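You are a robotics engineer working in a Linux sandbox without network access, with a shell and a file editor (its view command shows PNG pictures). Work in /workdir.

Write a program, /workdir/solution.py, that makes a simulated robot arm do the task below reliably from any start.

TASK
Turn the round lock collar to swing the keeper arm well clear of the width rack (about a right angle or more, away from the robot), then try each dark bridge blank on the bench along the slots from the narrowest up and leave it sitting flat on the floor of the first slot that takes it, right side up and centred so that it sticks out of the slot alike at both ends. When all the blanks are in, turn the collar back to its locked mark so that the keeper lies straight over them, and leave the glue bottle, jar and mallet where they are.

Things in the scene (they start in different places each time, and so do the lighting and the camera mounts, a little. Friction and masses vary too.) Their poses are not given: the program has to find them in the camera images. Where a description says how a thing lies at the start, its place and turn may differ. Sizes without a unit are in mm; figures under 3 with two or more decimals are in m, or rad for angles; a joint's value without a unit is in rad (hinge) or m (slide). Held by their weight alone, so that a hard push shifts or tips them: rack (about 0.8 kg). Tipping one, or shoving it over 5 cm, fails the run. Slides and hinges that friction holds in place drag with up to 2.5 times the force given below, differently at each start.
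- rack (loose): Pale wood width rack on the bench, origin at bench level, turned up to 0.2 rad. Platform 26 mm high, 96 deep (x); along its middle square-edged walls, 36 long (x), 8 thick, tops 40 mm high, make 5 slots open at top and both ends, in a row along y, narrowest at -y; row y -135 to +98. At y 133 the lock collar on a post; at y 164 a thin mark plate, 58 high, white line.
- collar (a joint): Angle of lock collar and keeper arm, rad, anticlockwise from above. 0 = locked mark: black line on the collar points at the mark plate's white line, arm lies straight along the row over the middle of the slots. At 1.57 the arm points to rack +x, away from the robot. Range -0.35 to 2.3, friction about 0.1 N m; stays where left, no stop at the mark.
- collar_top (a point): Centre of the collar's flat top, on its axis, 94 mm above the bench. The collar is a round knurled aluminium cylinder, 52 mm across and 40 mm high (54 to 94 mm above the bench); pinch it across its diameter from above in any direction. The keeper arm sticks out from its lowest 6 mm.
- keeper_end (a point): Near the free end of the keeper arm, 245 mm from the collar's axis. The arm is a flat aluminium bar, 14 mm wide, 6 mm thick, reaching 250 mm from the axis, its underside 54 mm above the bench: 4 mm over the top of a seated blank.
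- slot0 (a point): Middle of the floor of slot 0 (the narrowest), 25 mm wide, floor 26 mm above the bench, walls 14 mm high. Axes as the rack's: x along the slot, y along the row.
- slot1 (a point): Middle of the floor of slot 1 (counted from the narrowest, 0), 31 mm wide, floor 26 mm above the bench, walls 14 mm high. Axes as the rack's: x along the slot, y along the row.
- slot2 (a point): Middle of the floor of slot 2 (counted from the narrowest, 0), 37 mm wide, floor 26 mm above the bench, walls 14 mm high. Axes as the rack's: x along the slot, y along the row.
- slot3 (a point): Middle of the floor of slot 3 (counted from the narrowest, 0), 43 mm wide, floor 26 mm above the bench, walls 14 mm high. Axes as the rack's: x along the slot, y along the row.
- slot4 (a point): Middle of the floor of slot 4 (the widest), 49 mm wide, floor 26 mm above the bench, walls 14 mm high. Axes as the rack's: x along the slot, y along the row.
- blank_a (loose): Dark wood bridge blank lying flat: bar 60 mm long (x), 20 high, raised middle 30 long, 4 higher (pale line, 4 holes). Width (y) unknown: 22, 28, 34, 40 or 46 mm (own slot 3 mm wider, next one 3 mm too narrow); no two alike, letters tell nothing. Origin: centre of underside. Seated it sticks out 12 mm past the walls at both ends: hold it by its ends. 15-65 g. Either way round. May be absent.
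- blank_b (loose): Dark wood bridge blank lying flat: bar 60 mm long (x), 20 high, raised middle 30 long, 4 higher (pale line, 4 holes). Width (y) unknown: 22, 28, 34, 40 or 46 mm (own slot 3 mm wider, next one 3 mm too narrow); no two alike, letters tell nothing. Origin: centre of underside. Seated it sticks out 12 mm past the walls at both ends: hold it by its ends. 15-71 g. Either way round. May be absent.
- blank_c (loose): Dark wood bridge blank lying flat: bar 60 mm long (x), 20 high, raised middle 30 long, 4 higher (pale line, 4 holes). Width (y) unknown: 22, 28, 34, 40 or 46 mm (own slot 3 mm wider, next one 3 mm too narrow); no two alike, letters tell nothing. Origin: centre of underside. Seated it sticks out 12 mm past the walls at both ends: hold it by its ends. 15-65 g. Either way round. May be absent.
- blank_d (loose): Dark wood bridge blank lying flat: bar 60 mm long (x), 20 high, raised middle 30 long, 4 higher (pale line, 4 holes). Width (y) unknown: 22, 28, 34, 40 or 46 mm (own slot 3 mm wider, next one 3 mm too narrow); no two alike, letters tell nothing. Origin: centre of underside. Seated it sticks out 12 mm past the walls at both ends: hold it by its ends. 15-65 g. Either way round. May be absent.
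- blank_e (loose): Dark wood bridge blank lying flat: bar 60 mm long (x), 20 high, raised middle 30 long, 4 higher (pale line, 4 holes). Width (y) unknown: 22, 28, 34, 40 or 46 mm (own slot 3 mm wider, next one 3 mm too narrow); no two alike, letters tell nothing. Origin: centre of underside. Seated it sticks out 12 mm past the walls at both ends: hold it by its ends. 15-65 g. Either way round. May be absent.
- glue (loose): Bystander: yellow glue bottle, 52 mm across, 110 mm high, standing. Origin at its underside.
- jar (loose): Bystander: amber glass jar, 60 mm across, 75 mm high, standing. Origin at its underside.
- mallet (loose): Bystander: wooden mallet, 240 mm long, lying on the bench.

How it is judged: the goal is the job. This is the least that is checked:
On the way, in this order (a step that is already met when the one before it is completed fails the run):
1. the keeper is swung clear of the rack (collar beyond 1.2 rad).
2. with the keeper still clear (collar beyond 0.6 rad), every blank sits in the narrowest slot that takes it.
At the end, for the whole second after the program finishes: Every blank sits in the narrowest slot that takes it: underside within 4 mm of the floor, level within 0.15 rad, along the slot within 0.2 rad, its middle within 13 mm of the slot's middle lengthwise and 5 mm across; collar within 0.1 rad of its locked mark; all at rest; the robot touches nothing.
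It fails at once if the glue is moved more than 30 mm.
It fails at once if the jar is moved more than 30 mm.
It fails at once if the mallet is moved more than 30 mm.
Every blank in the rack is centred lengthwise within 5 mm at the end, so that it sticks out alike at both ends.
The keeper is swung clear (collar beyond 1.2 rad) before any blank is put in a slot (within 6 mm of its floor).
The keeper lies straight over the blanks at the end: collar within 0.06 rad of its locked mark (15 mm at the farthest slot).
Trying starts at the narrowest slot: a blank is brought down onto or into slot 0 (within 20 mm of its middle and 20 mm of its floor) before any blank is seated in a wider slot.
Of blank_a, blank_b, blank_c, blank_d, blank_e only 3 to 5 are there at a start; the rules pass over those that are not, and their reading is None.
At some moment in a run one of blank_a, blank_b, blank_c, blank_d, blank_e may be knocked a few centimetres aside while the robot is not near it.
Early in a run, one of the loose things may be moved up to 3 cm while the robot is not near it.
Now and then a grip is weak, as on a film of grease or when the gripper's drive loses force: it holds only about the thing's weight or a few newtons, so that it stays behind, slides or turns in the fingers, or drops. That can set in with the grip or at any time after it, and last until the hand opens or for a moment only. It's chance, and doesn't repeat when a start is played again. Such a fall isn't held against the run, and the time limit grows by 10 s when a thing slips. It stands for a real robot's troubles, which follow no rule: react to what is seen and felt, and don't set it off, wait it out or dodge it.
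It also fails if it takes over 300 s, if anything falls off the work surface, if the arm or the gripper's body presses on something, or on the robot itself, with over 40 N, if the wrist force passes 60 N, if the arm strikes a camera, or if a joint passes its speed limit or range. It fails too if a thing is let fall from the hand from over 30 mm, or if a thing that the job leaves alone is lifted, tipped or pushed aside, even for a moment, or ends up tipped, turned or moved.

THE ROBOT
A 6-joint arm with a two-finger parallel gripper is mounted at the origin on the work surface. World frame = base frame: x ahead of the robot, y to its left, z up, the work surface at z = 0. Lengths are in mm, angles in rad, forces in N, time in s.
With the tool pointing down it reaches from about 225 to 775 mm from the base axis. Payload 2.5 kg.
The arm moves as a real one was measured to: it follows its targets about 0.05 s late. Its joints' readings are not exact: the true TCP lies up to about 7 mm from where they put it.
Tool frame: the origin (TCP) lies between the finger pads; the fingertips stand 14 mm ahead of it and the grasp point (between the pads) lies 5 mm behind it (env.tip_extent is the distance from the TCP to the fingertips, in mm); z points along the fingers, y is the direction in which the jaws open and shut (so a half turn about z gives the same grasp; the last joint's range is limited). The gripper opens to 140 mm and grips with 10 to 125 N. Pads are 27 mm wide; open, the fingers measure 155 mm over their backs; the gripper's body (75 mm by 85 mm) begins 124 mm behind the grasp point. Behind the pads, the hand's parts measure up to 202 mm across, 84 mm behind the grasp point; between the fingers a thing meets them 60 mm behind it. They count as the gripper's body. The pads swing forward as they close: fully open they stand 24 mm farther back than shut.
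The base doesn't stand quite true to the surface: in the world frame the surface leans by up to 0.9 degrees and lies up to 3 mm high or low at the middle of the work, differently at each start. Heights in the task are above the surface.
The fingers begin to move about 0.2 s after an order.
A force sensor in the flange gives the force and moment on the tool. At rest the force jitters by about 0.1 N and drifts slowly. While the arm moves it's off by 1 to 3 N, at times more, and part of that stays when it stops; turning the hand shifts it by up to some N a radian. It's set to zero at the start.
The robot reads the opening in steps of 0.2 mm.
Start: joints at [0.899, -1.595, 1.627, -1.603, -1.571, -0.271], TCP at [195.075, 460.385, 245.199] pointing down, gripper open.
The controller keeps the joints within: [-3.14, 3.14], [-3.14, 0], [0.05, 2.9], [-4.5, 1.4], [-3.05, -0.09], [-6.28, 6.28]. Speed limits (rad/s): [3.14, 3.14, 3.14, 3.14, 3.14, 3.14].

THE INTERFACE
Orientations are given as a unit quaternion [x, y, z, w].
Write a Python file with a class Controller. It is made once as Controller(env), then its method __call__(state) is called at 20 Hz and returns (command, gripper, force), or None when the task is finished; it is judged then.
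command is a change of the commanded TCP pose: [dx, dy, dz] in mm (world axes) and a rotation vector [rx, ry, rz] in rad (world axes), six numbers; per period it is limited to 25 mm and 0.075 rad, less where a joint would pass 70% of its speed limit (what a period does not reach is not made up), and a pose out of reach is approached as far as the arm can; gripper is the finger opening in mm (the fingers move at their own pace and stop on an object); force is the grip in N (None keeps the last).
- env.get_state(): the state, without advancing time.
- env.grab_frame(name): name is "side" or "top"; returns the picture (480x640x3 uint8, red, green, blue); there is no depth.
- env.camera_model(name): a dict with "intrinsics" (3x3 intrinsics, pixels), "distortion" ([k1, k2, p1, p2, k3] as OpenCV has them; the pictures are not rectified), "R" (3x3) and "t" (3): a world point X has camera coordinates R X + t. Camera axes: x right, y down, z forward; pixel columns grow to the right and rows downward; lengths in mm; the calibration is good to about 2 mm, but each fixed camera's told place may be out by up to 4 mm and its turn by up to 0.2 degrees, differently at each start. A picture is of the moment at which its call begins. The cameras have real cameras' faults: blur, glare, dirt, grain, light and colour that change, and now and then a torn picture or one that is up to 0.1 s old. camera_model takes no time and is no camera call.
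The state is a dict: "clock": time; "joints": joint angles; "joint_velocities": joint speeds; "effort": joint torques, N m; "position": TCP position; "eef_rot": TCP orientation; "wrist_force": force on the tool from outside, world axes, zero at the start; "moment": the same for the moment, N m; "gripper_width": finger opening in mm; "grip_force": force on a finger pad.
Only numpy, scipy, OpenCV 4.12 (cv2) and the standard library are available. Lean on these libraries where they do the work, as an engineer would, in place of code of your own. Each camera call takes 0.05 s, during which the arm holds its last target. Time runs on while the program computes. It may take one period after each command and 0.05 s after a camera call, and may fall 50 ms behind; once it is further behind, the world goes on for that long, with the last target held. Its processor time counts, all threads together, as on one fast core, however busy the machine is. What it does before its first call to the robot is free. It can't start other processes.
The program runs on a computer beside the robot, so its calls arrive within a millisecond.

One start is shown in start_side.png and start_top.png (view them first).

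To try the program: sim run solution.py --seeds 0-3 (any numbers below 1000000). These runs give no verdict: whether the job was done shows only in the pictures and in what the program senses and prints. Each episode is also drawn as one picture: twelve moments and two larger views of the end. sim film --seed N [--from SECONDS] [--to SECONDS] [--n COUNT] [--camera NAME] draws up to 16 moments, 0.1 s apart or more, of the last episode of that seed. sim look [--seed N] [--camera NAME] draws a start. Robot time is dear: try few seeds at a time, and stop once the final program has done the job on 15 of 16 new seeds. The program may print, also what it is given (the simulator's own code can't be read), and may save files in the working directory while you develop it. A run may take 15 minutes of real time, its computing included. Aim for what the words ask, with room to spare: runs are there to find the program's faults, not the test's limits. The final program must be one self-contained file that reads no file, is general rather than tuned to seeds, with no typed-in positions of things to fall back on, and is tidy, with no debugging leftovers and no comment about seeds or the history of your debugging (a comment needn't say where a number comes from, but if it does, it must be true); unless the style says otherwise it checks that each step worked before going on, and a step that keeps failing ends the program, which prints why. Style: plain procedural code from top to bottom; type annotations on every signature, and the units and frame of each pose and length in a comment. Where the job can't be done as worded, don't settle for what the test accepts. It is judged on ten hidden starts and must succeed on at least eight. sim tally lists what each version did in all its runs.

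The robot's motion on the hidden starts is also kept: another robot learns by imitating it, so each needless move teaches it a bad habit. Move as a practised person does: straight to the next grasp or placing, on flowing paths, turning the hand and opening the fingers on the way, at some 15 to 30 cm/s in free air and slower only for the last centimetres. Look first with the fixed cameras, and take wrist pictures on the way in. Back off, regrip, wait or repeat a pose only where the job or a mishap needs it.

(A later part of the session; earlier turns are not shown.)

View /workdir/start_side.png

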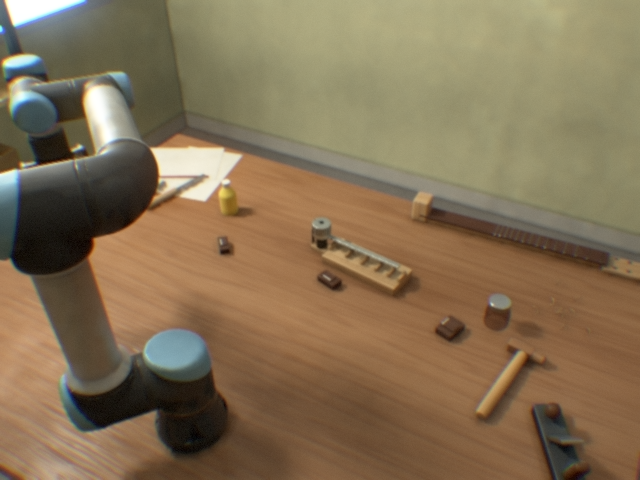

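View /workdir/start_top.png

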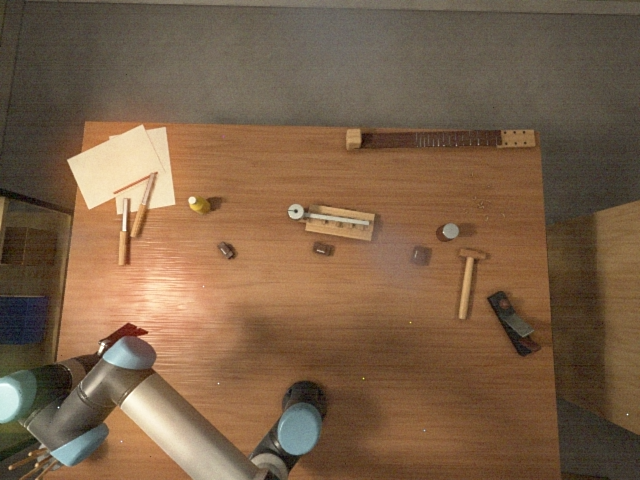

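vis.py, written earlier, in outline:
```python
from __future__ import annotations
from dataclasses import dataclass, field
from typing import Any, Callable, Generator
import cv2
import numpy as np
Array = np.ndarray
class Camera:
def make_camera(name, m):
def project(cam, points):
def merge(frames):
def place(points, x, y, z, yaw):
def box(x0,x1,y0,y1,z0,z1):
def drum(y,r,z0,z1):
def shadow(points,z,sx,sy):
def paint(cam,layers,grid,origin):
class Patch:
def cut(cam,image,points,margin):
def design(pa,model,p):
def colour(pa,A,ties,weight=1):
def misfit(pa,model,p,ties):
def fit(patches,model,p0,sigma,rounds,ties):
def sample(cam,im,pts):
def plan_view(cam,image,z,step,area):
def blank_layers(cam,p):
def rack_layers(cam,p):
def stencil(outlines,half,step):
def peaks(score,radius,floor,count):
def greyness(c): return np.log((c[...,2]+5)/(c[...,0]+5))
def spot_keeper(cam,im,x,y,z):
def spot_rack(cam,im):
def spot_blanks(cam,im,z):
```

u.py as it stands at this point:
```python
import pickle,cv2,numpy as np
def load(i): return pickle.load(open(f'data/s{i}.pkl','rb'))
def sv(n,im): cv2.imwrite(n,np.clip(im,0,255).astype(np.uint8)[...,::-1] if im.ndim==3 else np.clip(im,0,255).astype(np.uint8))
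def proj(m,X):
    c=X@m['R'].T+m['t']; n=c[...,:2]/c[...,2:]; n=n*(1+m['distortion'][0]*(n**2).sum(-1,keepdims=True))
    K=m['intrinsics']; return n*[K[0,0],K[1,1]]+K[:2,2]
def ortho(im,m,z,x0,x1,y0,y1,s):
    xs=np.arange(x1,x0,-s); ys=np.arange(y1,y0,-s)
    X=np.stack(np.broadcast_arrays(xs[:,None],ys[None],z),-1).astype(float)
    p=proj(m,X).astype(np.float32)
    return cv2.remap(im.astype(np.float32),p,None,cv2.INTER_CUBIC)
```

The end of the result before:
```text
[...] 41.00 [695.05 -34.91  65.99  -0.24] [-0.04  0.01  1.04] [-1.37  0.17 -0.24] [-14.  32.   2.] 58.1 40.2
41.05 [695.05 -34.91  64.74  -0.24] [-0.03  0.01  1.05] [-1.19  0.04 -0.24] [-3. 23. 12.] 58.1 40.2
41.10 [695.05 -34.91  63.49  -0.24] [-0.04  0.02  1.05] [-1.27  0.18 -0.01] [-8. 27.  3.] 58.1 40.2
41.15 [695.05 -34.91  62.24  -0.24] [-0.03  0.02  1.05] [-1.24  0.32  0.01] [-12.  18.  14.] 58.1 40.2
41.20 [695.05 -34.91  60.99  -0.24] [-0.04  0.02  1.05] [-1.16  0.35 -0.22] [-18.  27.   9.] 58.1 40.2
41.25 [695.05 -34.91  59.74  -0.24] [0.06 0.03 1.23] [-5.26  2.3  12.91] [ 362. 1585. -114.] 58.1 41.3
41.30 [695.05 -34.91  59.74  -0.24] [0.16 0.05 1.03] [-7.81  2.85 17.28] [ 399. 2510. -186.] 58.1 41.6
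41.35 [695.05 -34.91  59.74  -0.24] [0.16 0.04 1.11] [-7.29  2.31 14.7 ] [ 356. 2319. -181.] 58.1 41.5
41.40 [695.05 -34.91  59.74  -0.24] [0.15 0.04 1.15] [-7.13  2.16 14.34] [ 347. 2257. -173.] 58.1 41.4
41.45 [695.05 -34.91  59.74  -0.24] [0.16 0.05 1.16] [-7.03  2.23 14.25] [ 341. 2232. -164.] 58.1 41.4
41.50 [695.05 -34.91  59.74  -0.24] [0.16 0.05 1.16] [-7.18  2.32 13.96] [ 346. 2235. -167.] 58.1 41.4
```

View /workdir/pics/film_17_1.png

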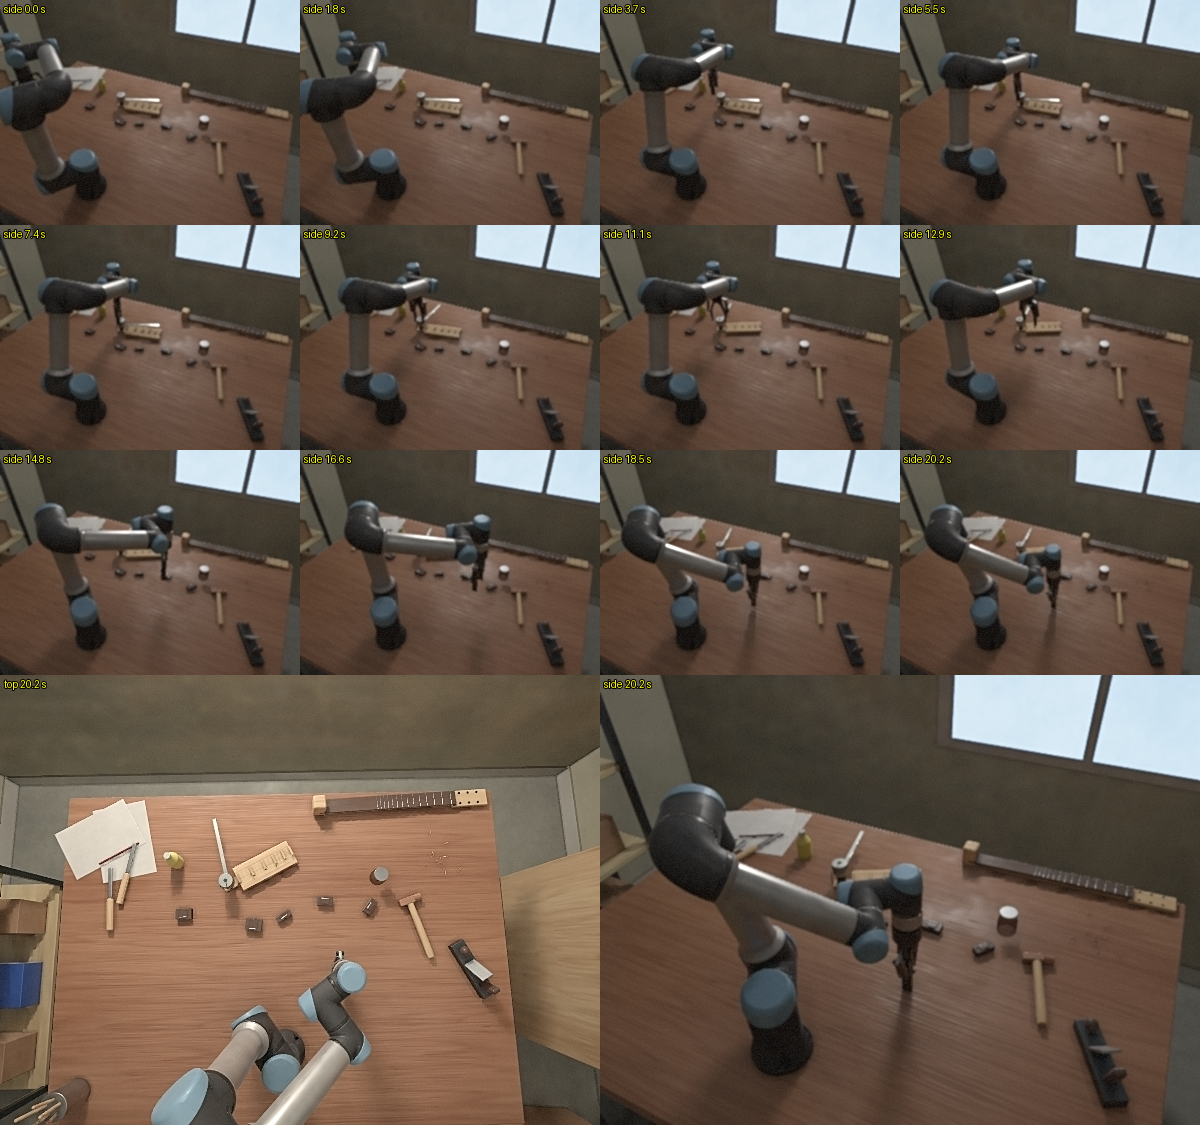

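```bash
cd /workdir; cat > l2.py <<'E'
import pickle,numpy as np,sys
from vis import *
from u import sv
from scipy.spatial.transform import Rotation as Ro
np.set_printoptions(precision=2,suppress=True,linewidth=200)
log,pics,mt,ms=pickle.load(open('data/exp_70.680.pkl','rb'))
cams=[make_camera('top',mt),make_camera('side',ms)]
def arm(st):
    q=st['joints'];u=np.array([np.cos(q[0]),np.sin(q[0]),0]);n=np.array([-u[1],u[0],0]);z=np.array([0,0,1.])
    sh=162.5*z;el=sh+425*(np.cos(q[1])*u-np.sin(q[1])*z);w1=el+392*(np.cos(q[1]+q[2])*u-np.sin(q[1]+q[2])*z)
    R=Ro.from_quat(st['eef_rot']).as_matrix();p=st['position'];jaw,ax=R[:,1],R[:,2]
    h=st['gripper_width']/2
    L=[(0*z,sh+20*z,80),(sh,sh+150*n,75),(sh+138*n,el+138*n,65),(el-10*n,el+150*n,68),(el,w1,52),(w1-20*n,w1+140*n,50),(w1+133*n,p-330*ax,50),(p-350*ax,p-150*ax,52)]
    for s in(-1,1): L+=[(p+s*(h+4)*jaw,p+s*(h+10)*jaw-50*ax,17),(p+s*(h+12)*jaw-70*ax,p+s*30*jaw-130*ax,28)]
    return L
o=[]
for k in ('grip','hover','over'):
    r=[]
    for i,cam in enumerate(cams):
        im=merge(pics[k][i]);m=np.zeros((480,640),np.uint8)
        for a,b,rad in arm(pics[k][2]):
            pts=[]
            for e in(a,b):
                pts.append(project(cam,e)+RING[:,:2]*rad*cam.K[0,0]/(cam.R@e+cam.t)[2])
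            cv2.fillConvexPoly(m,cv2.convexHull(np.vstack(pts).astype(np.int32)),1)
        im=cv2.resize(im,None,fx=2,fy=2,interpolation=cv2.INTER_CUBIC);m=cv2.resize(m,None,fx=2,fy=2)
        im[cv2.morphologyEx(m,cv2.MORPH_GRADIENT,np.ones((2,2)))>0]=(0,255,0)
        r.append(im[140:760,200:1100])
    o.append(np.hstack(r))
sv('pics/z.png',np.vstack(o)*1.2)
L=[l for l in log if l[0]=='turn'][::8]
for t,s,p in L: print(s['effort'],(Ro.from_quat(s['eef_rot']).as_matrix()[:2,2]*1000),(s['joints']-L[0][1]['joints'])*1000)
E
python3 l2.py
```

View /workdir/pics/z.png

```text
[ -0.53 -44.56 -22.15  -2.75   0.03  -0.14] [ 0.34 -0.09] [0. 0. 0. 0. 0. 0.]
[ -0.82 -43.58 -22.45  -3.4    0.    -0.19] [-0.07 -0.01] [  0.02  -0.13   0.06   0.49   0.02 -85.2 ]
[ -1.45 -42.8  -22.38  -3.69  -0.22  -0.06] [-0.18  0.2 ] [   0.12   -0.26    0.05    0.78    0.22 -302.48]
[ -1.41 -42.43 -22.16  -3.66  -0.2    0.05] [-0.06  0.16] [   0.14   -0.35    0.01    0.77    0.19 -602.54]
[ -0.31 -42.03 -22.09  -3.82   0.42   0.11] [-0.14 -0.25] [   0.     -0.35   -0.01    0.82   -0.23 -935.93]
[  2.1  -41.75 -21.89  -3.78   1.67   0.12] [-0.23 -1.33] [   -0.38    -0.46    -0.05     0.89    -1.31 -1253.1 ]
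[  4.16 -41.91 -21.46  -3.34   2.56   0.08] [ 0.04 -2.16] [   -0.74    -0.43    -0.11     0.54    -2.09 -1504.66]
[  4.94 -42.24 -21.17  -2.94   2.76   0.02] [ 0.36 -2.4 ] [   -0.91    -0.37    -0.17     0.19    -2.28 -1641.11]
[  4.96 -42.27 -21.15  -2.91   2.76  -0.21] [ 0.39 -2.4 ] [   -0.92    -0.38    -0.17     0.17    -2.28 -1653.17]
```

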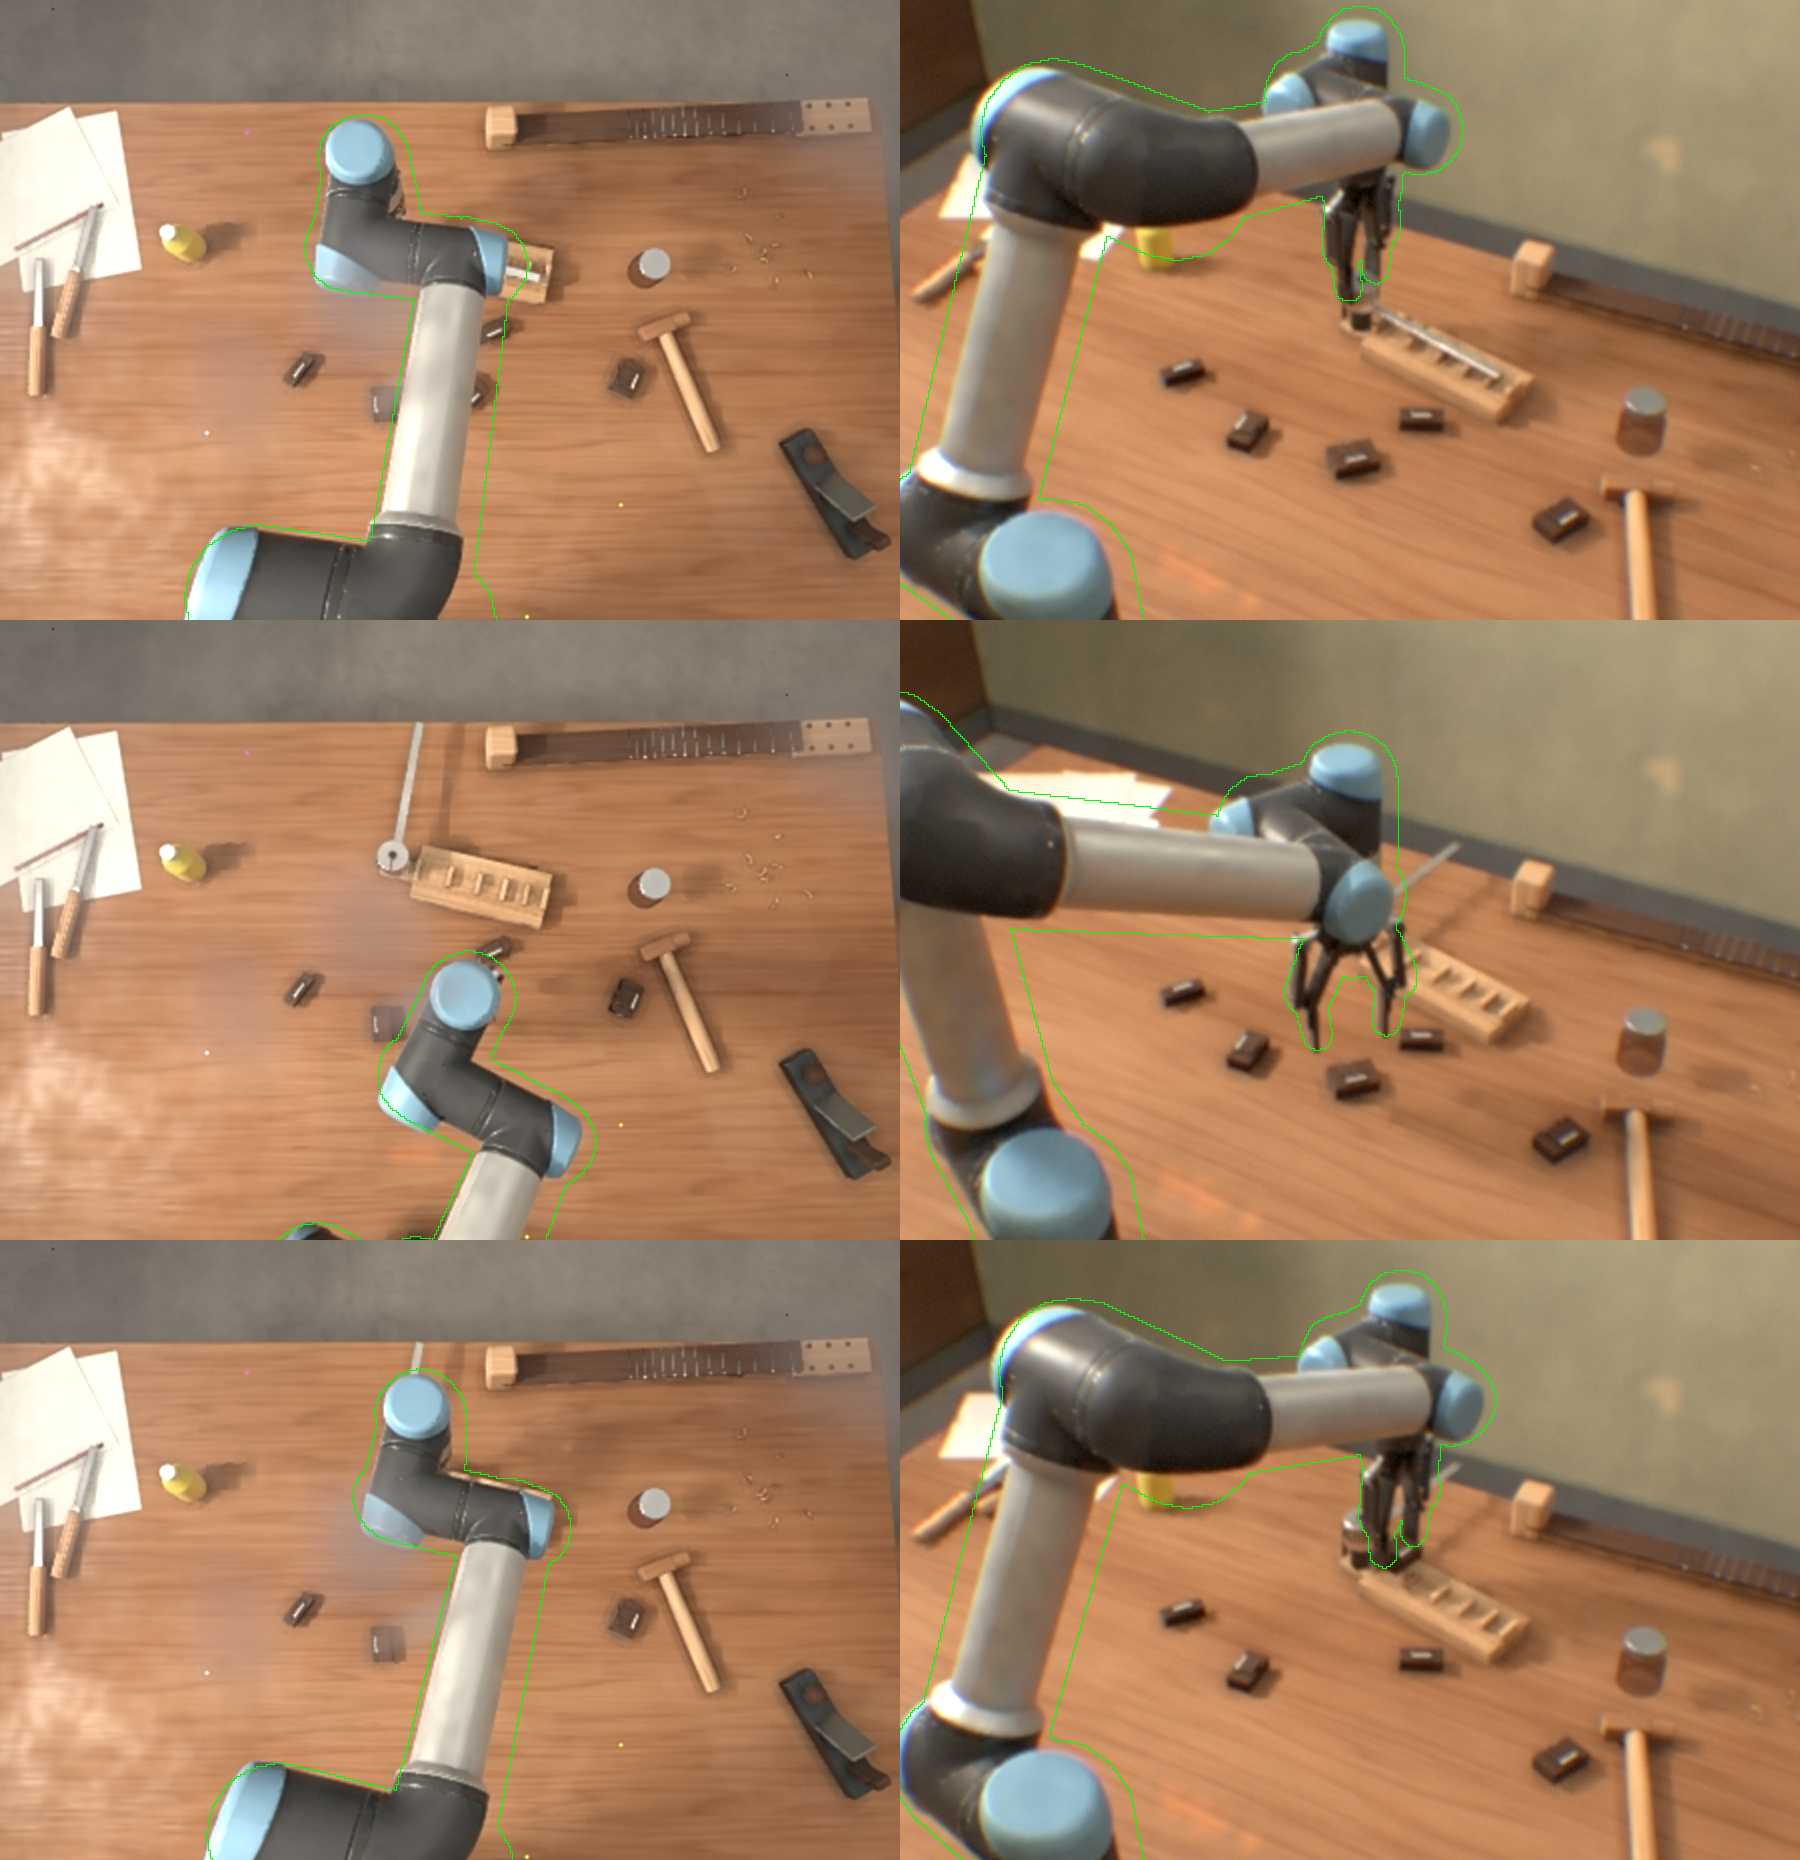

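```bash
cd /workdir; cat > v3.py <<'E'
from u import load,sv
from vis import *
import time,sys,pickle,os
np.set_printoptions(precision=2,suppress=True,linewidth=200)
def BL(cam,p):
    x,y,z,yaw,w,sx,sy,dx,dy,inset,rs,l,ll,sl=p
    if cam.name=='side': x,y=x+dx,y+dy; w=w+sl; l=l+sl/2
    h=w/2; line=p[4]/2-inset
    at=lambda pts: place(pts,x,y,z,yaw)
    body=at(box(-l,l,-h,h,0,20))
    eye=place(cam.centre-(x,y,z),0,0,0,-yaw)
    ex=np.copysign(l,eye[0])
    return [(shadow(body,z,sx,sy),0),(body,1),(at(box(ex,ex,-h,h,0,20)),2),(at(box(-l,l,-h,h,20,20)),3),
            (at(box(-15,15,rs-h,h-rs,20,24)),1),(at(box(-15,15,rs-h,h-rs,24,24)),3),(at(box(-ll,ll,line-1.5,line+1.5,24.5,24.5)),4)]
def job(i):
    d=load(i);cam=make_camera('top',d['top_m']);im=merge(d['top'][:3]);c2=make_camera('side',d['side_m']);im2=merge(d['side'][:3])
    s,x,y,yaw,k,s2,e=spot_rack(cam,im)
    C=[c for c in spot_lines(cam,im,0) if c[0]>.1 and c[4]>.1]
    C=[c for c in C if (np.abs(place(np.array([c[1]-x,c[2]-y,0]),0,0,0,-yaw)-(0,20,0))[:2]>(60,165)).any()]
    def hyp(c,side,w,sh):
        a=c[3]+side*np.pi; o=place(np.array([0,7.5-w/2,0]),c[1],c[2],0,a)
        return np.array([o[0],o[1],0,a,w,*sh,0,0,7.5,2,29.5,13,-1])
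    P=[cut(cam,im,drum(0,50,0,24)+(c[1],c[2],0),2) for c in C]
    SH=[(1.1*np.cos(a),1.1*np.sin(a)) for a in np.arange(8)*np.pi/4]
    cost=np.array([[min(misfit(pa,BL,hyp(c,sd,w,sh),BT) for sd in(0,1) for w in(25,38)) for sh in SH] for c,pa in zip(C,P)])
    sh=SH[np.log(cost).sum(0).argmin()];out=[]
    for c,pa in zip(C,P):
        res=[]
        for sd in (0,1):
            p=min((hyp(c,sd,w,sh) for w in(22,28,34,40,46)),key=lambda p:misfit(pa,BL,p,BT))
            p=fit([pa],BL,p,[5,5,0,.2,6,.4,.4]+[0]*7,3,BT)
            pb=cut(c2,im2,drum(0,48,0,24)+(*p[:2],0),5)
            def sft(dx,dy): q=p.copy();q[7:9]=dx,dy;return q
            p=min((sft(dx,dy) for dx in(-9,0,9) for dy in(-9,0,9)),key=lambda p:misfit(pb,BL,p,BT))
            p=fit([pb],BL,p,[0,0,0,0,0,0,0,10,10]+[0]*5,3,BT)
            p=fit([pa,pb],BL,p,[5,5,0,.2,8,.4,.4,8,8]+[0]*5,8,BT)
            res.append((misfit(pa,BL,p,BT),misfit(pb,BL,p,BT),p,pb))
        res.sort(key=lambda r:r[0]*r[1]);m1,m2,p,pb=res[0]
        q=fit([pa,pb],BL,p,[5,5,0,.2,8,.4,.4,8,8,2,2,2,2,3],8,BT)
        t=fit([pa],BL,p,[5,5,0,.2,8,.2,.2]+[0]*7,8,BT)
        s=fit([pb],BL,p,[5,5,0,.2,8,.2,.2]+[0]*7,8,BT)
        out.append([i,p[4],t[4],s[4],q[4],*q[9:],res[1][0]*res[1][1]/m1/m2,m1,m2])
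    return out
from multiprocessing import Pool
R=np.array(sum(Pool(4).map(job,range(12)),[]))
W=np.clip(np.round((R[:,1]+1.2-22)/6),0,4)*6+22
for i in range(12): print(i,np.sort(R[R[:,0]==i,1]))
for w in (22,28,34,40,46):
    r=R[W==w];print(w,len(r),r.mean(0)[1:],'\n      ',r.std(0)[1:])
E
export OMP_NUM_THREADS=1 OPENBLAS_NUM_THREADS=1; python3 v3.py
```

```text
0 [20.52 27.21 33.88 37.81 43.48]
1 [20.31 28.03 32.87 37.47 43.37]
2 [22.09 28.92 33.92 40.64 44.19]
3 [22.88 28.21 34.01 38.81 44.95]
4 [22.14 27.84 34.87 38.21 42.64]
5 [21.36 28.03 33.36 39.36 44.93]
6 [21.04 27.05 33.03]
7 [21.16 27.04 33.36 40.5 ]
8 [26.52 33.14 39.   43.84]
9 [28.22 31.3  40.73]
10 [32.67 40.98 43.79]
11 [20.1  25.35 30.56 38.51 43.6 ]
22 9 [21.29 21.24 20.3  21.19  7.55  2.26 29.4  12.58 -1.26  1.53  0.15  0.17] 
       [0.88 1.39 1.71 1.29 1.38 0.9  0.36 0.36 1.17 0.26 0.06 0.19]
28 11 [27.49 27.05 27.32 27.01  6.98  2.95 29.31 12.81 -0.57  2.16  0.14  0.12] 
       [0.94 0.89 1.66 1.45 1.49 1.45 0.61 0.38 1.18 0.45 0.04 0.05]
34 12 [33.08 33.63 32.62 33.6   7.87  2.4  29.53 12.61 -1.45  3.15  0.12  0.16] 
       [1.13 1.57 1.53 1.8  1.25 1.26 0.7  0.31 1.63 1.45 0.04 0.1 ]
40 11 [39.27 39.39 38.51 39.22  7.21  2.74 29.52 12.94 -1.37  4.83  0.13  0.1 ] 
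       [1.2  1.09 2.28 0.85 1.1  1.06 0.5  0.34 1.29 1.74 0.04 0.03]
46 9 [43.87 43.48 44.16 44.46  8.18  1.83 29.52 12.28 -1.19  5.81  0.12  0.11] 
       [0.7  1.04 1.51 1.38 1.26 0.63 0.54 0.35 1.15 2.67 0.02 0.06]
```

```bash
cd /workdir; cat > solution.py <<'E'
"""Swing the keeper clear, seat each bridge blank in the narrowest slot that takes it, and lock up.

Units are mm, rad, N and s throughout; moments are in N m. Frames:
  world  the robot's base frame, as the joint readings give it.
  seen   the world frame as the top camera gives it, with z measured from the bench. It differs
         from the world frame by a few mm; that offset is felt out while turning the collar.
  rack   origin on the bench under the rack, x along the slots, y along the row.
  blank  origin in the middle of the underside, x along the bar, pale line on the +y side.
A hand pose is [x, y, z, heading, tilt x, tilt y] of the TCP in the world frame, where the heading
is the direction in which the jaws open and the tilts are small turns away from straight down.
"""
from __future__ import annotations

from dataclasses import dataclass, field
from itertools import permutations, product
from typing import Any, Callable, Generator, Iterable, Optional

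import cv2
import numpy as np
from scipy.ndimage import gaussian_filter1d
from scipy.spatial import ConvexHull
from scipy.spatial.transform import Rotation

Array = np.ndarray
Command = tuple[Array, float, float]
Steps = Generator[Command, None, Any]
Layers = list[tuple[Array, int]]  # convex solids (corner points, colour number), back to front

# The rack and the blanks: mm, rack frame.
WALL_STARTS = (-135, -102, -63, -18, 33, 90)
SLOT_Y = (-114.5, -78.5, -36.5, 11.5, 65.5)
FLOOR_Z, WALL_Z, SEATED_TOP_Z = 26.0, 40.0, 50.0
COLLAR_Y, COLLAR_TOP_Z, COLLAR_DIAMETER = 133.0, 94.0, 52.0
BLANK_LENGTH, BLANK_HEIGHT = 60.0, 24.0
APPARENT_WIDTHS = np.array([21.3, 27.4, 33.1, 39.0, 44.2])  # the five widths as the fit reads them
LINE_INSET = 7.5  # from a blank's long edge to its pale line
SEARCH_AREA = (220, 830, -560, 560)  # x from, x to, y from, y to: mm, seen frame

# The collar's angles: rad from the locked mark.
KEEPER_OPEN, KEEPER_CLEAR, KEEPER_LOCKED = 1.66, 1.4, 0.03

# The hand.
PERIOD = 0.05  # s
CRUISE_SPEED, HOVER_SPEED, TRY_SPEED, TOUCH_SPEED = 280.0, 90.0, 14.0, 7.0  # mm/s
SPEED_UP, SLOW_DOWN = 900.0, 600.0  # mm/s^2
TURN_RADIUS = 200.0  # mm of path that count as one rad of heading
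CLEARANCE = 15.0  # mm kept above things on the way
BLANK_OPENING, COLLAR_OPENING = 80.0, 86.0  # mm
BLANK_GRIP, COLLAR_GRIP = 40.0, 50.0  # N
TIP_HEIGHT = 8.0  # mm from a held blank's underside up to the fingertips
COLLAR_TIP_Z = 75.0  # mm from the bench up to the fingertips on the collar
COLLAR_PRESS = 10.0  # N downward, to keep the rack from turning with the collar
JOINT_STIFFNESS = np.array([6000.0, 6000, 6000, 1200, 1200, 1200])  # N m/rad
WRIST_TO_TCP = 330.0  # mm; the force sensor's moments are about the wrist centre
ATTEMPTS = 4
UP = np.array([0.0, 0.0, 1.0])

# A thing's look is the vector below: its pose (mm and rad, seen frame), its shape (a blank's
# width in mm, or the collar's angle), the run of its shadow per mm of height, and how far from
# that pose the side camera sees it (mm).
X, Y, Z, YAW, SHAPE, SHADE_X, SHADE_Y, SIDE_X, SIDE_Y = range(9)
POSE = slice(X, YAW + 1)


class StepFailed(Exception):
    """A step of the job kept failing; the text says which."""


@dataclass
class Camera:
    name: str
    intrinsics: Array  # pixels
    distortion: Array
    rotation: Array  # world to camera
    translation: Array  # mm
    centre: Array  # mm, world frame


@dataclass
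class Picture:
    camera: Camera
    image: Array  # RGB, scaled to a mean of 100
    visible: Array  # 1 where the arm hides nothing


@dataclass
class Patch:
    """The part of a picture that a model is compared with."""
    camera: Camera
    origin: tuple[int, int]  # pixels
    grid: Array  # homogeneous pixel coordinates over the bounding box
    keep: Array  # flat indices of the pixels in use
    ramps: Array  # lets the backdrop's colour vary across the patch
    seen: Array  # RGB of the pixels in use
    share: float  # part of the wanted region that is visible


@dataclass
class Model:
    """How to draw a thing; a tie (a, b, ratio, weight) draws colour a to ratio * colour b."""
    layers: Callable[[Camera, Array], Layers]
    ties: dict[str, list[tuple[int, int, float, float]]]


@dataclass(eq=False)
class Blank:
    look: Array
    odds: Array  # chance that each slot is its own
    side_misfit: float  # how well the side camera matched it where it lies
    slot: Optional[int] = None  # set once it is seated


@dataclass
class Cell:
    """All that the program knows about the robot and the bench."""
    env: Any
    state: dict[str, Any] = field(default_factory=dict)
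    cameras: dict[str, Camera] = field(default_factory=dict)
    target: Array = field(default_factory=lambda: np.zeros(6))  # hand pose last ordered
    previous: Array = field(default_factory=lambda: np.zeros(6))  # and the one before
    home: Array = field(default_factory=lambda: np.zeros(3))  # starting TCP, mm, world frame
    opening: float = COLLAR_OPENING  # mm
    grip: float = COLLAR_GRIP  # N
    holding: bool = False  # a blank is in the hand
    rack: Array = field(default_factory=lambda: np.zeros(9))  # its look
    rack_side_misfit: float = 1.0
    blanks: list[Blank] = field(default_factory=list)
    bystanders: list[Array] = field(default_factory=list)  # x, y, radius, height: mm, seen frame
    offset: Array = field(default_factory=lambda: np.zeros(2))  # world minus seen, mm
    height_clues: list[Array] = field(default_factory=list)  # weighted equations for the bench plane
    bench: Array = field(default_factory=lambda: np.zeros(3))  # world z = bench . (1, x, y), mm
    bench_touched: bool = False


# ---------------------------------------------------------------------------------- geometry

def place(points: Array, x: float, y: float, z: float, yaw: float) -> Array:
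    """Turn points (mm) by yaw about z, then shift them."""
    c, s = np.cos(yaw), np.sin(yaw)
    return np.asarray(points, float) @ np.array([[c, s, 0], [-s, c, 0], [0, 0, 1]]) + (x, y, z)


def box(x0: float, x1: float, y0: float, y1: float, z0: float, z1: float) -> Array:
    """Corners of a box (mm), which may be flat."""
    return np.array(list(product({x0, x1}, {y0, y1}, {z0, z1})), float)


CIRCLE = np.array([(np.cos(a), np.sin(a), 0) for a in np.arange(16) * np.pi / 8])


def drum(x: float, y: float, radius: float, z0: float, z1: float) -> Array:
    """Rim points of an upright cylinder (mm), which may be flat."""
    return np.vstack([CIRCLE * radius + (x, y, z) for z in {z0, z1}])


def direction(angle: float) -> Array:
    return np.array([np.cos(angle), np.sin(angle)])


def nearest_heading(heading: float, near: float) -> float:
    """Of the headings that give the same grasp, the one closest to `near` (rad)."""
    return near + (heading - near + np.pi / 2) % np.pi - np.pi / 2


def changed(look: Array, which: Any, values: Any) -> Array:
    new = look.copy()
    new[which] = values
    return new


def on_rack(rack: Array, x: float, y: float) -> Array:
    """Seen-frame x, y of a rack-frame point (mm)."""
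    return place((x, y, 0), *rack[POSE])[:2]


def in_rack_frame(rack: Array, point: Array) -> Array:
    """Rack-frame x, y of a seen-frame point (mm)."""
    return place((*(point[:2] - rack[:2]), 0), 0, 0, 0, -rack[YAW])[:2]


def over_rack(rack: Array, point: Array, margin: float) -> bool:
    """Whether a seen-frame point lies within `margin` (mm) of the platform."""
    x, y = in_rack_frame(rack, point)
    return abs(x) < 48 + margin and -135 - margin < y < 98 + margin


def arm_axes(joints: Array) -> tuple[Array, Array]:
    """A point (mm) on each of the six joint axes and their directions, world frame."""
    ahead = np.append(direction(joints[0]), 0)
    left = np.cross(UP, ahead)
    pitch = np.cumsum(joints[1:4])
    upper, fore, wrist = (np.cos(a) * ahead - np.sin(a) * UP for a in (*pitch[:2], pitch[2] + np.pi / 2))
    shoulder = 162.5 * UP
    elbow = shoulder + 425 * upper
    knuckle = elbow + 392.2 * fore
    centre = knuckle + 133.3 * left + 99.7 * wrist
    tool = Rotation.from_rotvec(joints[4] * wrist).apply(left)
    return (np.array([shoulder, shoulder, elbow, knuckle, centre, centre]),
            np.array([UP, left, left, left, wrist, tool]))


# ---------------------------------------------------------------------------------- pictures

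def make_camera(name: str, told: dict[str, Any]) -> Camera:
    rotation, translation = np.array(told["R"]), np.array(told["t"])
    return Camera(name, np.array(told["intrinsics"]), np.array(told["distortion"]),
                  rotation, translation, -rotation.T @ translation)


def project(camera: Camera, points: Array) -> Array:
    """Pixels of points (mm); much quicker than cv2.projectPoints on large grids."""
    local = points @ camera.rotation.T + camera.translation
    flat = local[..., :2] / local[..., 2:]
    r2 = flat[..., :1] ** 2 + flat[..., 1:] ** 2
    flat *= 1 + r2 * (camera.distortion[0] + r2 * camera.distortion[1])
    return flat * camera.intrinsics.diagonal()[:2] + camera.intrinsics[:2, 2]


def unhidden(camera: Camera, state: dict[str, Any]) -> Array:
    """Mask of the pixels that the arm, taken as a set of capsules (mm, world frame), leaves free."""
    (shoulder, _, elbow, knuckle, centre, _), (_, left, *_) = arm_axes(state["joints"])
    _, jaw, down = Rotation.from_quat(state["eef_rot"]).as_matrix().T
    tcp, half = state["position"], state["gripper_width"] / 2
    capsules = [(np.zeros(3), shoulder, 80), (shoulder, shoulder + 150 * left, 75),
                (shoulder + 138 * left, elbow + 138 * left, 65), (elbow + 10 * left, elbow + 150 * left, 64),
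                (elbow, knuckle, 47), (knuckle - 12 * left, knuckle + 140 * left, 48),
                (knuckle + 133 * left, centre, 48), (centre - 15 * down, tcp - 150 * down, 50)]
    for out in (jaw, -jaw):
        capsules += [(tcp + (half + 4) * out, tcp + (half + 10) * out - 50 * down, 18),
                     (tcp + (half + 12) * out - 70 * down, tcp + 30 * out - 130 * down, 28)]
    mask = np.ones((480, 640), np.uint8)
    for *ends, radius in capsules:
        rims = [project(camera, end) + CIRCLE[:, :2] * radius * camera.intrinsics[0, 0]
                / (camera.rotation @ end + camera.translation)[2] for end in ends]
        cv2.fillConvexPoly(mask, cv2.convexHull(np.vstack(rims).astype(np.int32)), 0)
    return mask


def take_picture(cell: Cell, name: str, steady: bool = True) -> Picture:
    """One frame or, if `steady`, the median of three, which drops grain and torn frames."""
    frames = [cell.env.grab_frame(name) for _ in range(3 if steady else 1)]
    image, *others = (frame * np.float32(100 / frame[::4, ::4].mean()) for frame in frames)
    if steady:
        image = np.clip(image, np.minimum(*others), np.maximum(*others))
    return Picture(cell.cameras[name], image, unhidden(cell.cameras[name], cell.state))


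def sample(picture: Picture, points: Array) -> tuple[Array, Array]:
    """Colour and visibility at a rows x columns array of points (mm, seen frame)."""
    pixels = project(picture.camera, points).astype(np.float32)
    return (cv2.remap(picture.image, pixels, None, cv2.INTER_LINEAR, borderMode=cv2.BORDER_REPLICATE),
            cv2.remap(picture.visible, pixels, None, cv2.INTER_NEAREST))


def plan_view(picture: Picture, z: float, step: float) -> tuple[Array, Array]:
    """The search area at height z redrawn at `step` mm a pixel, and each pixel's seen-frame point."""
    xs, ys = np.arange(*SEARCH_AREA[:2], step), np.arange(*SEARCH_AREA[2:], step)
    points = np.stack(np.broadcast_arrays(xs[None], ys[:, None], z), -1)
    return sample(picture, points)[0], points


def peaks(score: Array, spacing: int, floor: float, count: int) -> tuple[Array, Array]:
    """Rows and columns of the highest local maxima."""
    top = (score == cv2.dilate(score, np.ones((2 * spacing + 1,) * 2))) & (score > floor)
    return tuple(np.argwhere(top)[np.argsort(-score[top])][:count].T)


def greyness(colours: Array) -> Array:
    """High on bare metal, low on wood, in light and shade alike."""
    return np.log((colours[..., 2] + 5) / (colours[..., 0] + 5))


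# ---------------------------------------------------------------------------------- model fitting

def shadow(points: Array, look: Array) -> Array:
    return points + (points[:, 2:] - look[Z]) * (look[SHADE_X], look[SHADE_Y], -1)


def pose_for(camera: Camera, look: Array) -> Array:
    """A thing's x, y, z, yaw as this camera sees it (mm, rad)."""
    return look[POSE] + (*look[SIDE_X:], 0, 0) if camera.name == "side" else look[POSE]


def blank_layers(camera: Camera, look: Array) -> Layers:
    """Colours: 0 shadow, 1 long sides, 2 near end, 3 top, 4 pale line, 5 backdrop. Blank frame, mm."""
    pose, half = pose_for(camera, look), look[SHAPE] / 2
    end = np.copysign(29.5, (camera.centre - pose[:3])[:2] @ direction(pose[YAW]))
    line = half - LINE_INSET
    solids = [(box(-29.5, 29.5, -half, half, 0, 20), 1), (box(end, end, -half, half, 0, 20), 2),
              (box(-29.5, 29.5, -half, half, 20, 20), 3), (box(-15, 15, 2.4 - half, half - 2.4, 20, 24), 1),
              (box(-15, 15, 2.4 - half, half - 2.4, 24, 24), 3),
              (box(-12.7, 12.7, line - 1.5, line + 1.5, 24.5, 24.5), 4)]
    layers = [(place(points, *pose), colour) for points, colour in solids]
    return [(shadow(layers[0][0], look), 0)] + layers


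KEEPER = box(-7, 7, -250, -26, 54, 60)  # mm from the collar's axis, at the locked mark
PLATFORM = [(box(-28, 28, 98, 168, 0, 10), 10), (box(-48, 48, -135, 97, 0, 26), 1),
            (box(-48, -48, -135, 97, 0, 26), 2), (box(-48, 48, -135, 97, 26, 26), 3),
            (box(-18, 18, -135, 98, 26, 26), 12)]
WALLS = [[(box(-18, 18, y, y + 8, 26, 40), 4), (box(-18, 18, y, y + 8, 40, 40), 5)] for y in WALL_STARTS]
SEATED = [box(-30, 30, y - width / 2, y + width / 2, 33, 47) for y, width in zip(SLOT_Y, APPARENT_WIDTHS)]
POST = [(drum(0, COLLAR_Y, 15, 10, 54), 6), (drum(0, COLLAR_Y, 26.3, 54, 94), 7)]
COLLAR_FACE = [(drum(0, COLLAR_Y, 26.3, 94, 94), 9), (drum(0, COLLAR_Y, 6, 94, 94), 13)]


def keeper_corners(angle: float) -> Array:
    """mm, rack frame."""
    return place(KEEPER, 0, COLLAR_Y, 0, angle)


def rack_model(filled: Iterable[int]) -> Model:
    """The rack with blanks in the given slots.

    Colours: 0 shadow, 1-3 platform, 4-5 walls, 6 post, 7 collar's side, 8 keeper, 9 collar's top,
    10 foot, 11 blanks, 12 slot floors, 13 collar's hub, 14 backdrop.
    """
    fixed = list(PLATFORM)
    for k in reversed(range(len(WALLS))):
        fixed += [(SEATED[k], 11)] * (k in filled) + WALLS[k]

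    def layers(camera: Camera, look: Array) -> Layers:
        pose = pose_for(camera, look)
        solids = fixed + POST + [(keeper_corners(look[SHAPE]), 8)] + COLLAR_FACE
        placed = [(place(points, *pose), colour) for points, colour in solids]
        return [(shadow(placed[1][0], look), 0)] + placed

    ties = [(1, 3, 0.65, 300), (2, 3, 0.65, 100), (4, 3, 0.6, 300), (5, 3, 1, 300),
            (0, 14, 0.65, 50), (6, 3, 0.2, 5), (7, 9, 0.55, 10)]
    return Model(layers, {"top": ties, "side": [(a, b, ratio, weight / 10) for a, b, ratio, weight in ties]})


BLANK_MODEL = Model(blank_layers, {"top": [(1, 3, 0.7, 15), (2, 3, 0.7, 15), (0, 5, 0.65, 5)],
                                   "side": [(1, 3, 0.5, 3), (2, 3, 0.5, 3), (0, 5, 0.7, 5)]})


def cut_patch(picture: Picture, solids: list[Array], margin: int, avoid: Iterable[Array] = ()) -> Patch:
    """The visible pixels within `margin` of some convex solids (mm), less those of `avoid`."""
    mask = np.zeros_like(picture.visible)
    outline = lambda solid: cv2.convexHull(np.round(project(picture.camera, solid)).astype(np.int32))
    for solid in solids:
        cv2.fillConvexPoly(mask, outline(solid), 1)
        cv2.polylines(mask, [outline(solid)], True, 1, 2 * margin + 1)
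    u0, v0, width, height = cv2.boundingRect(mask)
    wanted = max(np.count_nonzero(mask), 1)
    for solid in avoid:
        cv2.fillConvexPoly(mask, outline(solid), 0)
    window = np.s_[v0:v0 + height, u0:u0 + width]
    keep = np.flatnonzero(mask[window] & picture.visible[window])
    v, u = np.mgrid[:height, :width]
    grid = np.array([u, v, np.ones_like(u)], np.float32)
    ramps = (grid[:2].reshape(2, -1)[:, keep] - np.float32([[width / 2], [height / 2]])) / 20
    return Patch(picture.camera, (u0, v0), grid, keep, ramps,
                 picture.image[window].reshape(-1, 3)[keep], len(keep) / wanted)


def draw(patch: Patch, model: Model, look: Array) -> Array:
    """Each colour's share in each pixel of the patch; edges are soft, so this is smooth in `look`."""
    layers = model.layers(patch.camera, look)
    shares = np.zeros((2 + max(colour for _, colour in layers), *patch.grid.shape[1:]), np.float32)
    shares[-1] = 1
    pixels = (project(patch.camera, np.vstack([points for points, _ in layers])) - patch.origin).astype(np.float32)
    for points, colour in reversed(layers):
        hull, pixels = cv2.convexHull(pixels[-len(points):])[:, 0], pixels[:-len(points)]
        u, v, width, height = cv2.boundingRect(hull)
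        rows, columns = slice(max(v - 2, 0), max(v + height + 2, 0)), slice(max(u - 2, 0), max(u + width + 2, 0))
        uncovered = shares[-1, rows, columns]
        if len(hull) < 3 or uncovered.size == 0:
            continue
        edges = np.concatenate([hull[1:], hull[:1]]) - hull
        edges /= 0.55 * np.hypot(edges[:, :1], edges[:, 1:]) + 1e-9
        lines = np.array([-edges[:, 1], edges[:, 0], edges[:, 1] * hull[:, 0] - edges[:, 0] * hull[:, 1]]).T
        depth = (lines @ patch.grid[:, rows, columns].reshape(3, -1)).min(0).reshape(uncovered.shape)
        cover = (0.5 + 0.5 * np.tanh(depth)) * uncovered
        shares[colour, rows, columns] += cover
        uncovered -= cover
    flat = shares.reshape(-1, shares.shape[2])
    if patch.camera.name == "side":  # its lens is soft
        flat = cv2.GaussianBlur(flat, (7, 7), 1.0)
    flat = flat.reshape(len(shares), -1)[:, patch.keep]
    return np.vstack([flat, flat[-1] * patch.ramps])


def colour_solver(patch: Patch, model: Model, shares: Array, weights: Any = 1) -> Array:
    """The matrix that takes the patch's pixels to the model's best colours."""
    normal = (shares * weights) @ shares.T + 1e-3 * np.eye(len(shares))
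    for a, b, ratio, weight in model.ties[patch.camera.name]:
        normal[[a, a, b, b], [a, b, a, b]] += weight * np.array([1, -ratio, -ratio, ratio ** 2])
    return np.linalg.inv(normal).astype(np.float32) @ (shares * weights)


def colours_of(patch: Patch, model: Model, look: Array) -> Array:
    return colour_solver(patch, model, draw(patch, model, look)) @ patch.seen


def misfit(patch: Patch, model: Model, look: Array) -> float:
    """The part of the patch's variance that the model leaves unexplained."""
    shares = draw(patch, model, look)
    error = patch.seen - shares.T @ (colour_solver(patch, model, shares) @ patch.seen)
    return float((error ** 2).mean() / (patch.seen.var(0).mean() + 1e-3))


def best_of(patch: Patch, model: Model, looks: Iterable[Array]) -> Array:
    return min(looks, key=lambda look: misfit(patch, model, look))


def fit(patches: list[Patch], model: Model, start: Array, spread: dict[int, float], rounds: int) -> Array:
    """Refine the entries named in `spread` (their prior widths) by robust Gauss-Newton steps."""
    free, sigma = list(spread), np.array(list(spread.values()), float)
    look = start.copy()
    for _ in range(rounds):
        hessian = np.diag(3 / sigma ** 2)
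        gradient = hessian @ (start - look)[free]
        for patch in patches:
            shares = draw(patch, model, look)
            squares = ((patch.seen - shares.T @ (colour_solver(patch, model, shares) @ patch.seen)) ** 2).sum(1)
            noise = squares.mean() + 1e-3
            weights = 1 / (1 + squares / (6 * noise))
            scale = np.sqrt(weights / noise)[:, None]
            solver = colour_solver(patch, model, shares, weights)
            colours = solver @ patch.seen
            slopes = [(draw(patch, model, changed(look, k, look[k] + step)) - shares).T @ colours / step
                      for k, step in zip(free, sigma / 50)]
            jacobian = np.array([((slope - shares.T @ (solver @ slope)) * scale).ravel() for slope in slopes])
            hessian = hessian + jacobian @ jacobian.T
            gradient = gradient + jacobian @ ((patch.seen - shares.T @ colours) * scale).ravel()
        change = np.linalg.solve(hessian, gradient)
        look[free] += np.clip(1.3 * change, -sigma / 2, sigma / 2)
        if np.abs(change / sigma).max() < 0.015:
            break
    return look


def shifts(look: Array, which: slice, reach: float, step: float) -> list[Array]:
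    """Copies of a look with one x, y pair moved over a square grid (mm)."""
    steps = np.arange(-reach, reach + 1, step)
    return [changed(look, which, look[which] + shift) for shift in product(steps, steps)]


# ---------------------------------------------------------------------------------- finding the rack

def spot_keeper(picture: Picture, axis: Array) -> tuple[float, float]:
    """Angle (rad from seen -y) and contrast of the best grey bar out from an axis (mm, seen frame)."""
    angles = np.arange(-0.8, 2.8, 0.015)[:, None, None]
    radii = np.arange(60.0, 245, 6)[None, :, None]
    along = np.concatenate([np.sin(angles), -np.cos(angles), 0 * angles], -1)
    (left, shown_left), (bar, _), (right, shown_right) = (
        sample(picture, (*axis, 60) + radii * along + aside * np.cross(UP, along)) for aside in (-14, 0, 14))
    shown = shown_left & shown_right
    contrast = greyness(bar) - np.maximum(greyness(left), greyness(right))
    score = (np.clip(contrast, -0.1, 0.3) * shown).sum(1) / np.maximum(shown.sum(1), 12)
    return float(angles[score.argmax(), 0, 0]), float(score.max())


def spot_discs(top: Picture, z: float, radius: float) -> Array:
    """Seen-frame x, y of the likeliest bright metal discs of this radius at height z (mm)."""
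    step = 3.0
    view, points = plan_view(top, z, step)
    half = int(1.5 * radius / step)
    stencil = (np.hypot(*np.mgrid[-half:half + 1, -half:half + 1]) * step < radius).astype(np.float32)
    score = cv2.matchTemplate(np.log(view[..., 2] + 5) + greyness(view), stencil, cv2.TM_CCOEFF_NORMED)
    return points[half:, half:][peaks(score, 8, 0.3, 6)][:, :2]


def rack_patch(picture: Picture, rack: Array, margin: int, avoid: Iterable[Array] = ()) -> Patch:
    solids = [box(-48, 48, -135, 98, 0, 40), drum(0, COLLAR_Y, 30, 0, COLLAR_TOP_Z), keeper_corners(rack[SHAPE])]
    return cut_patch(picture, [place(solid, *pose_for(picture.camera, rack)) for solid in solids], margin, avoid)


def filled_slots(cell: Cell) -> list[int]:
    return [blank.slot for blank in cell.blanks if blank.slot is not None]


def loose_blanks(cell: Cell) -> list[Blank]:
    return [blank for blank in cell.blanks if blank.slot is None]


def footprint(camera: Camera, look: Array, margin: float = 0.0) -> Array:
    """Corners (mm) of a blank as this camera sees it, grown by `margin`."""
    x, y = BLANK_LENGTH / 2 + margin, look[SHAPE] / 2 + margin
    return place(box(-x, x, -y, y, 0, BLANK_HEIGHT), *pose_for(camera, look))


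def clutter(cell: Cell, camera: Camera, but: Optional[Blank] = None) -> list[Array]:
    """The loose blanks as solids (mm) for a patch to avoid."""
    return [footprint(camera, blank.look, 6) for blank in loose_blanks(cell) if blank is not but]


def find_rack(cell: Cell, top: Picture, side: Picture) -> None:
    """Find the rack afresh: the disc that has a keeper, then the platform's edges, then the full fit."""
    sightings = [(*spot_keeper(top, axis), axis) for axis in spot_discs(top, COLLAR_TOP_Z, COLLAR_DIAMETER / 2)]
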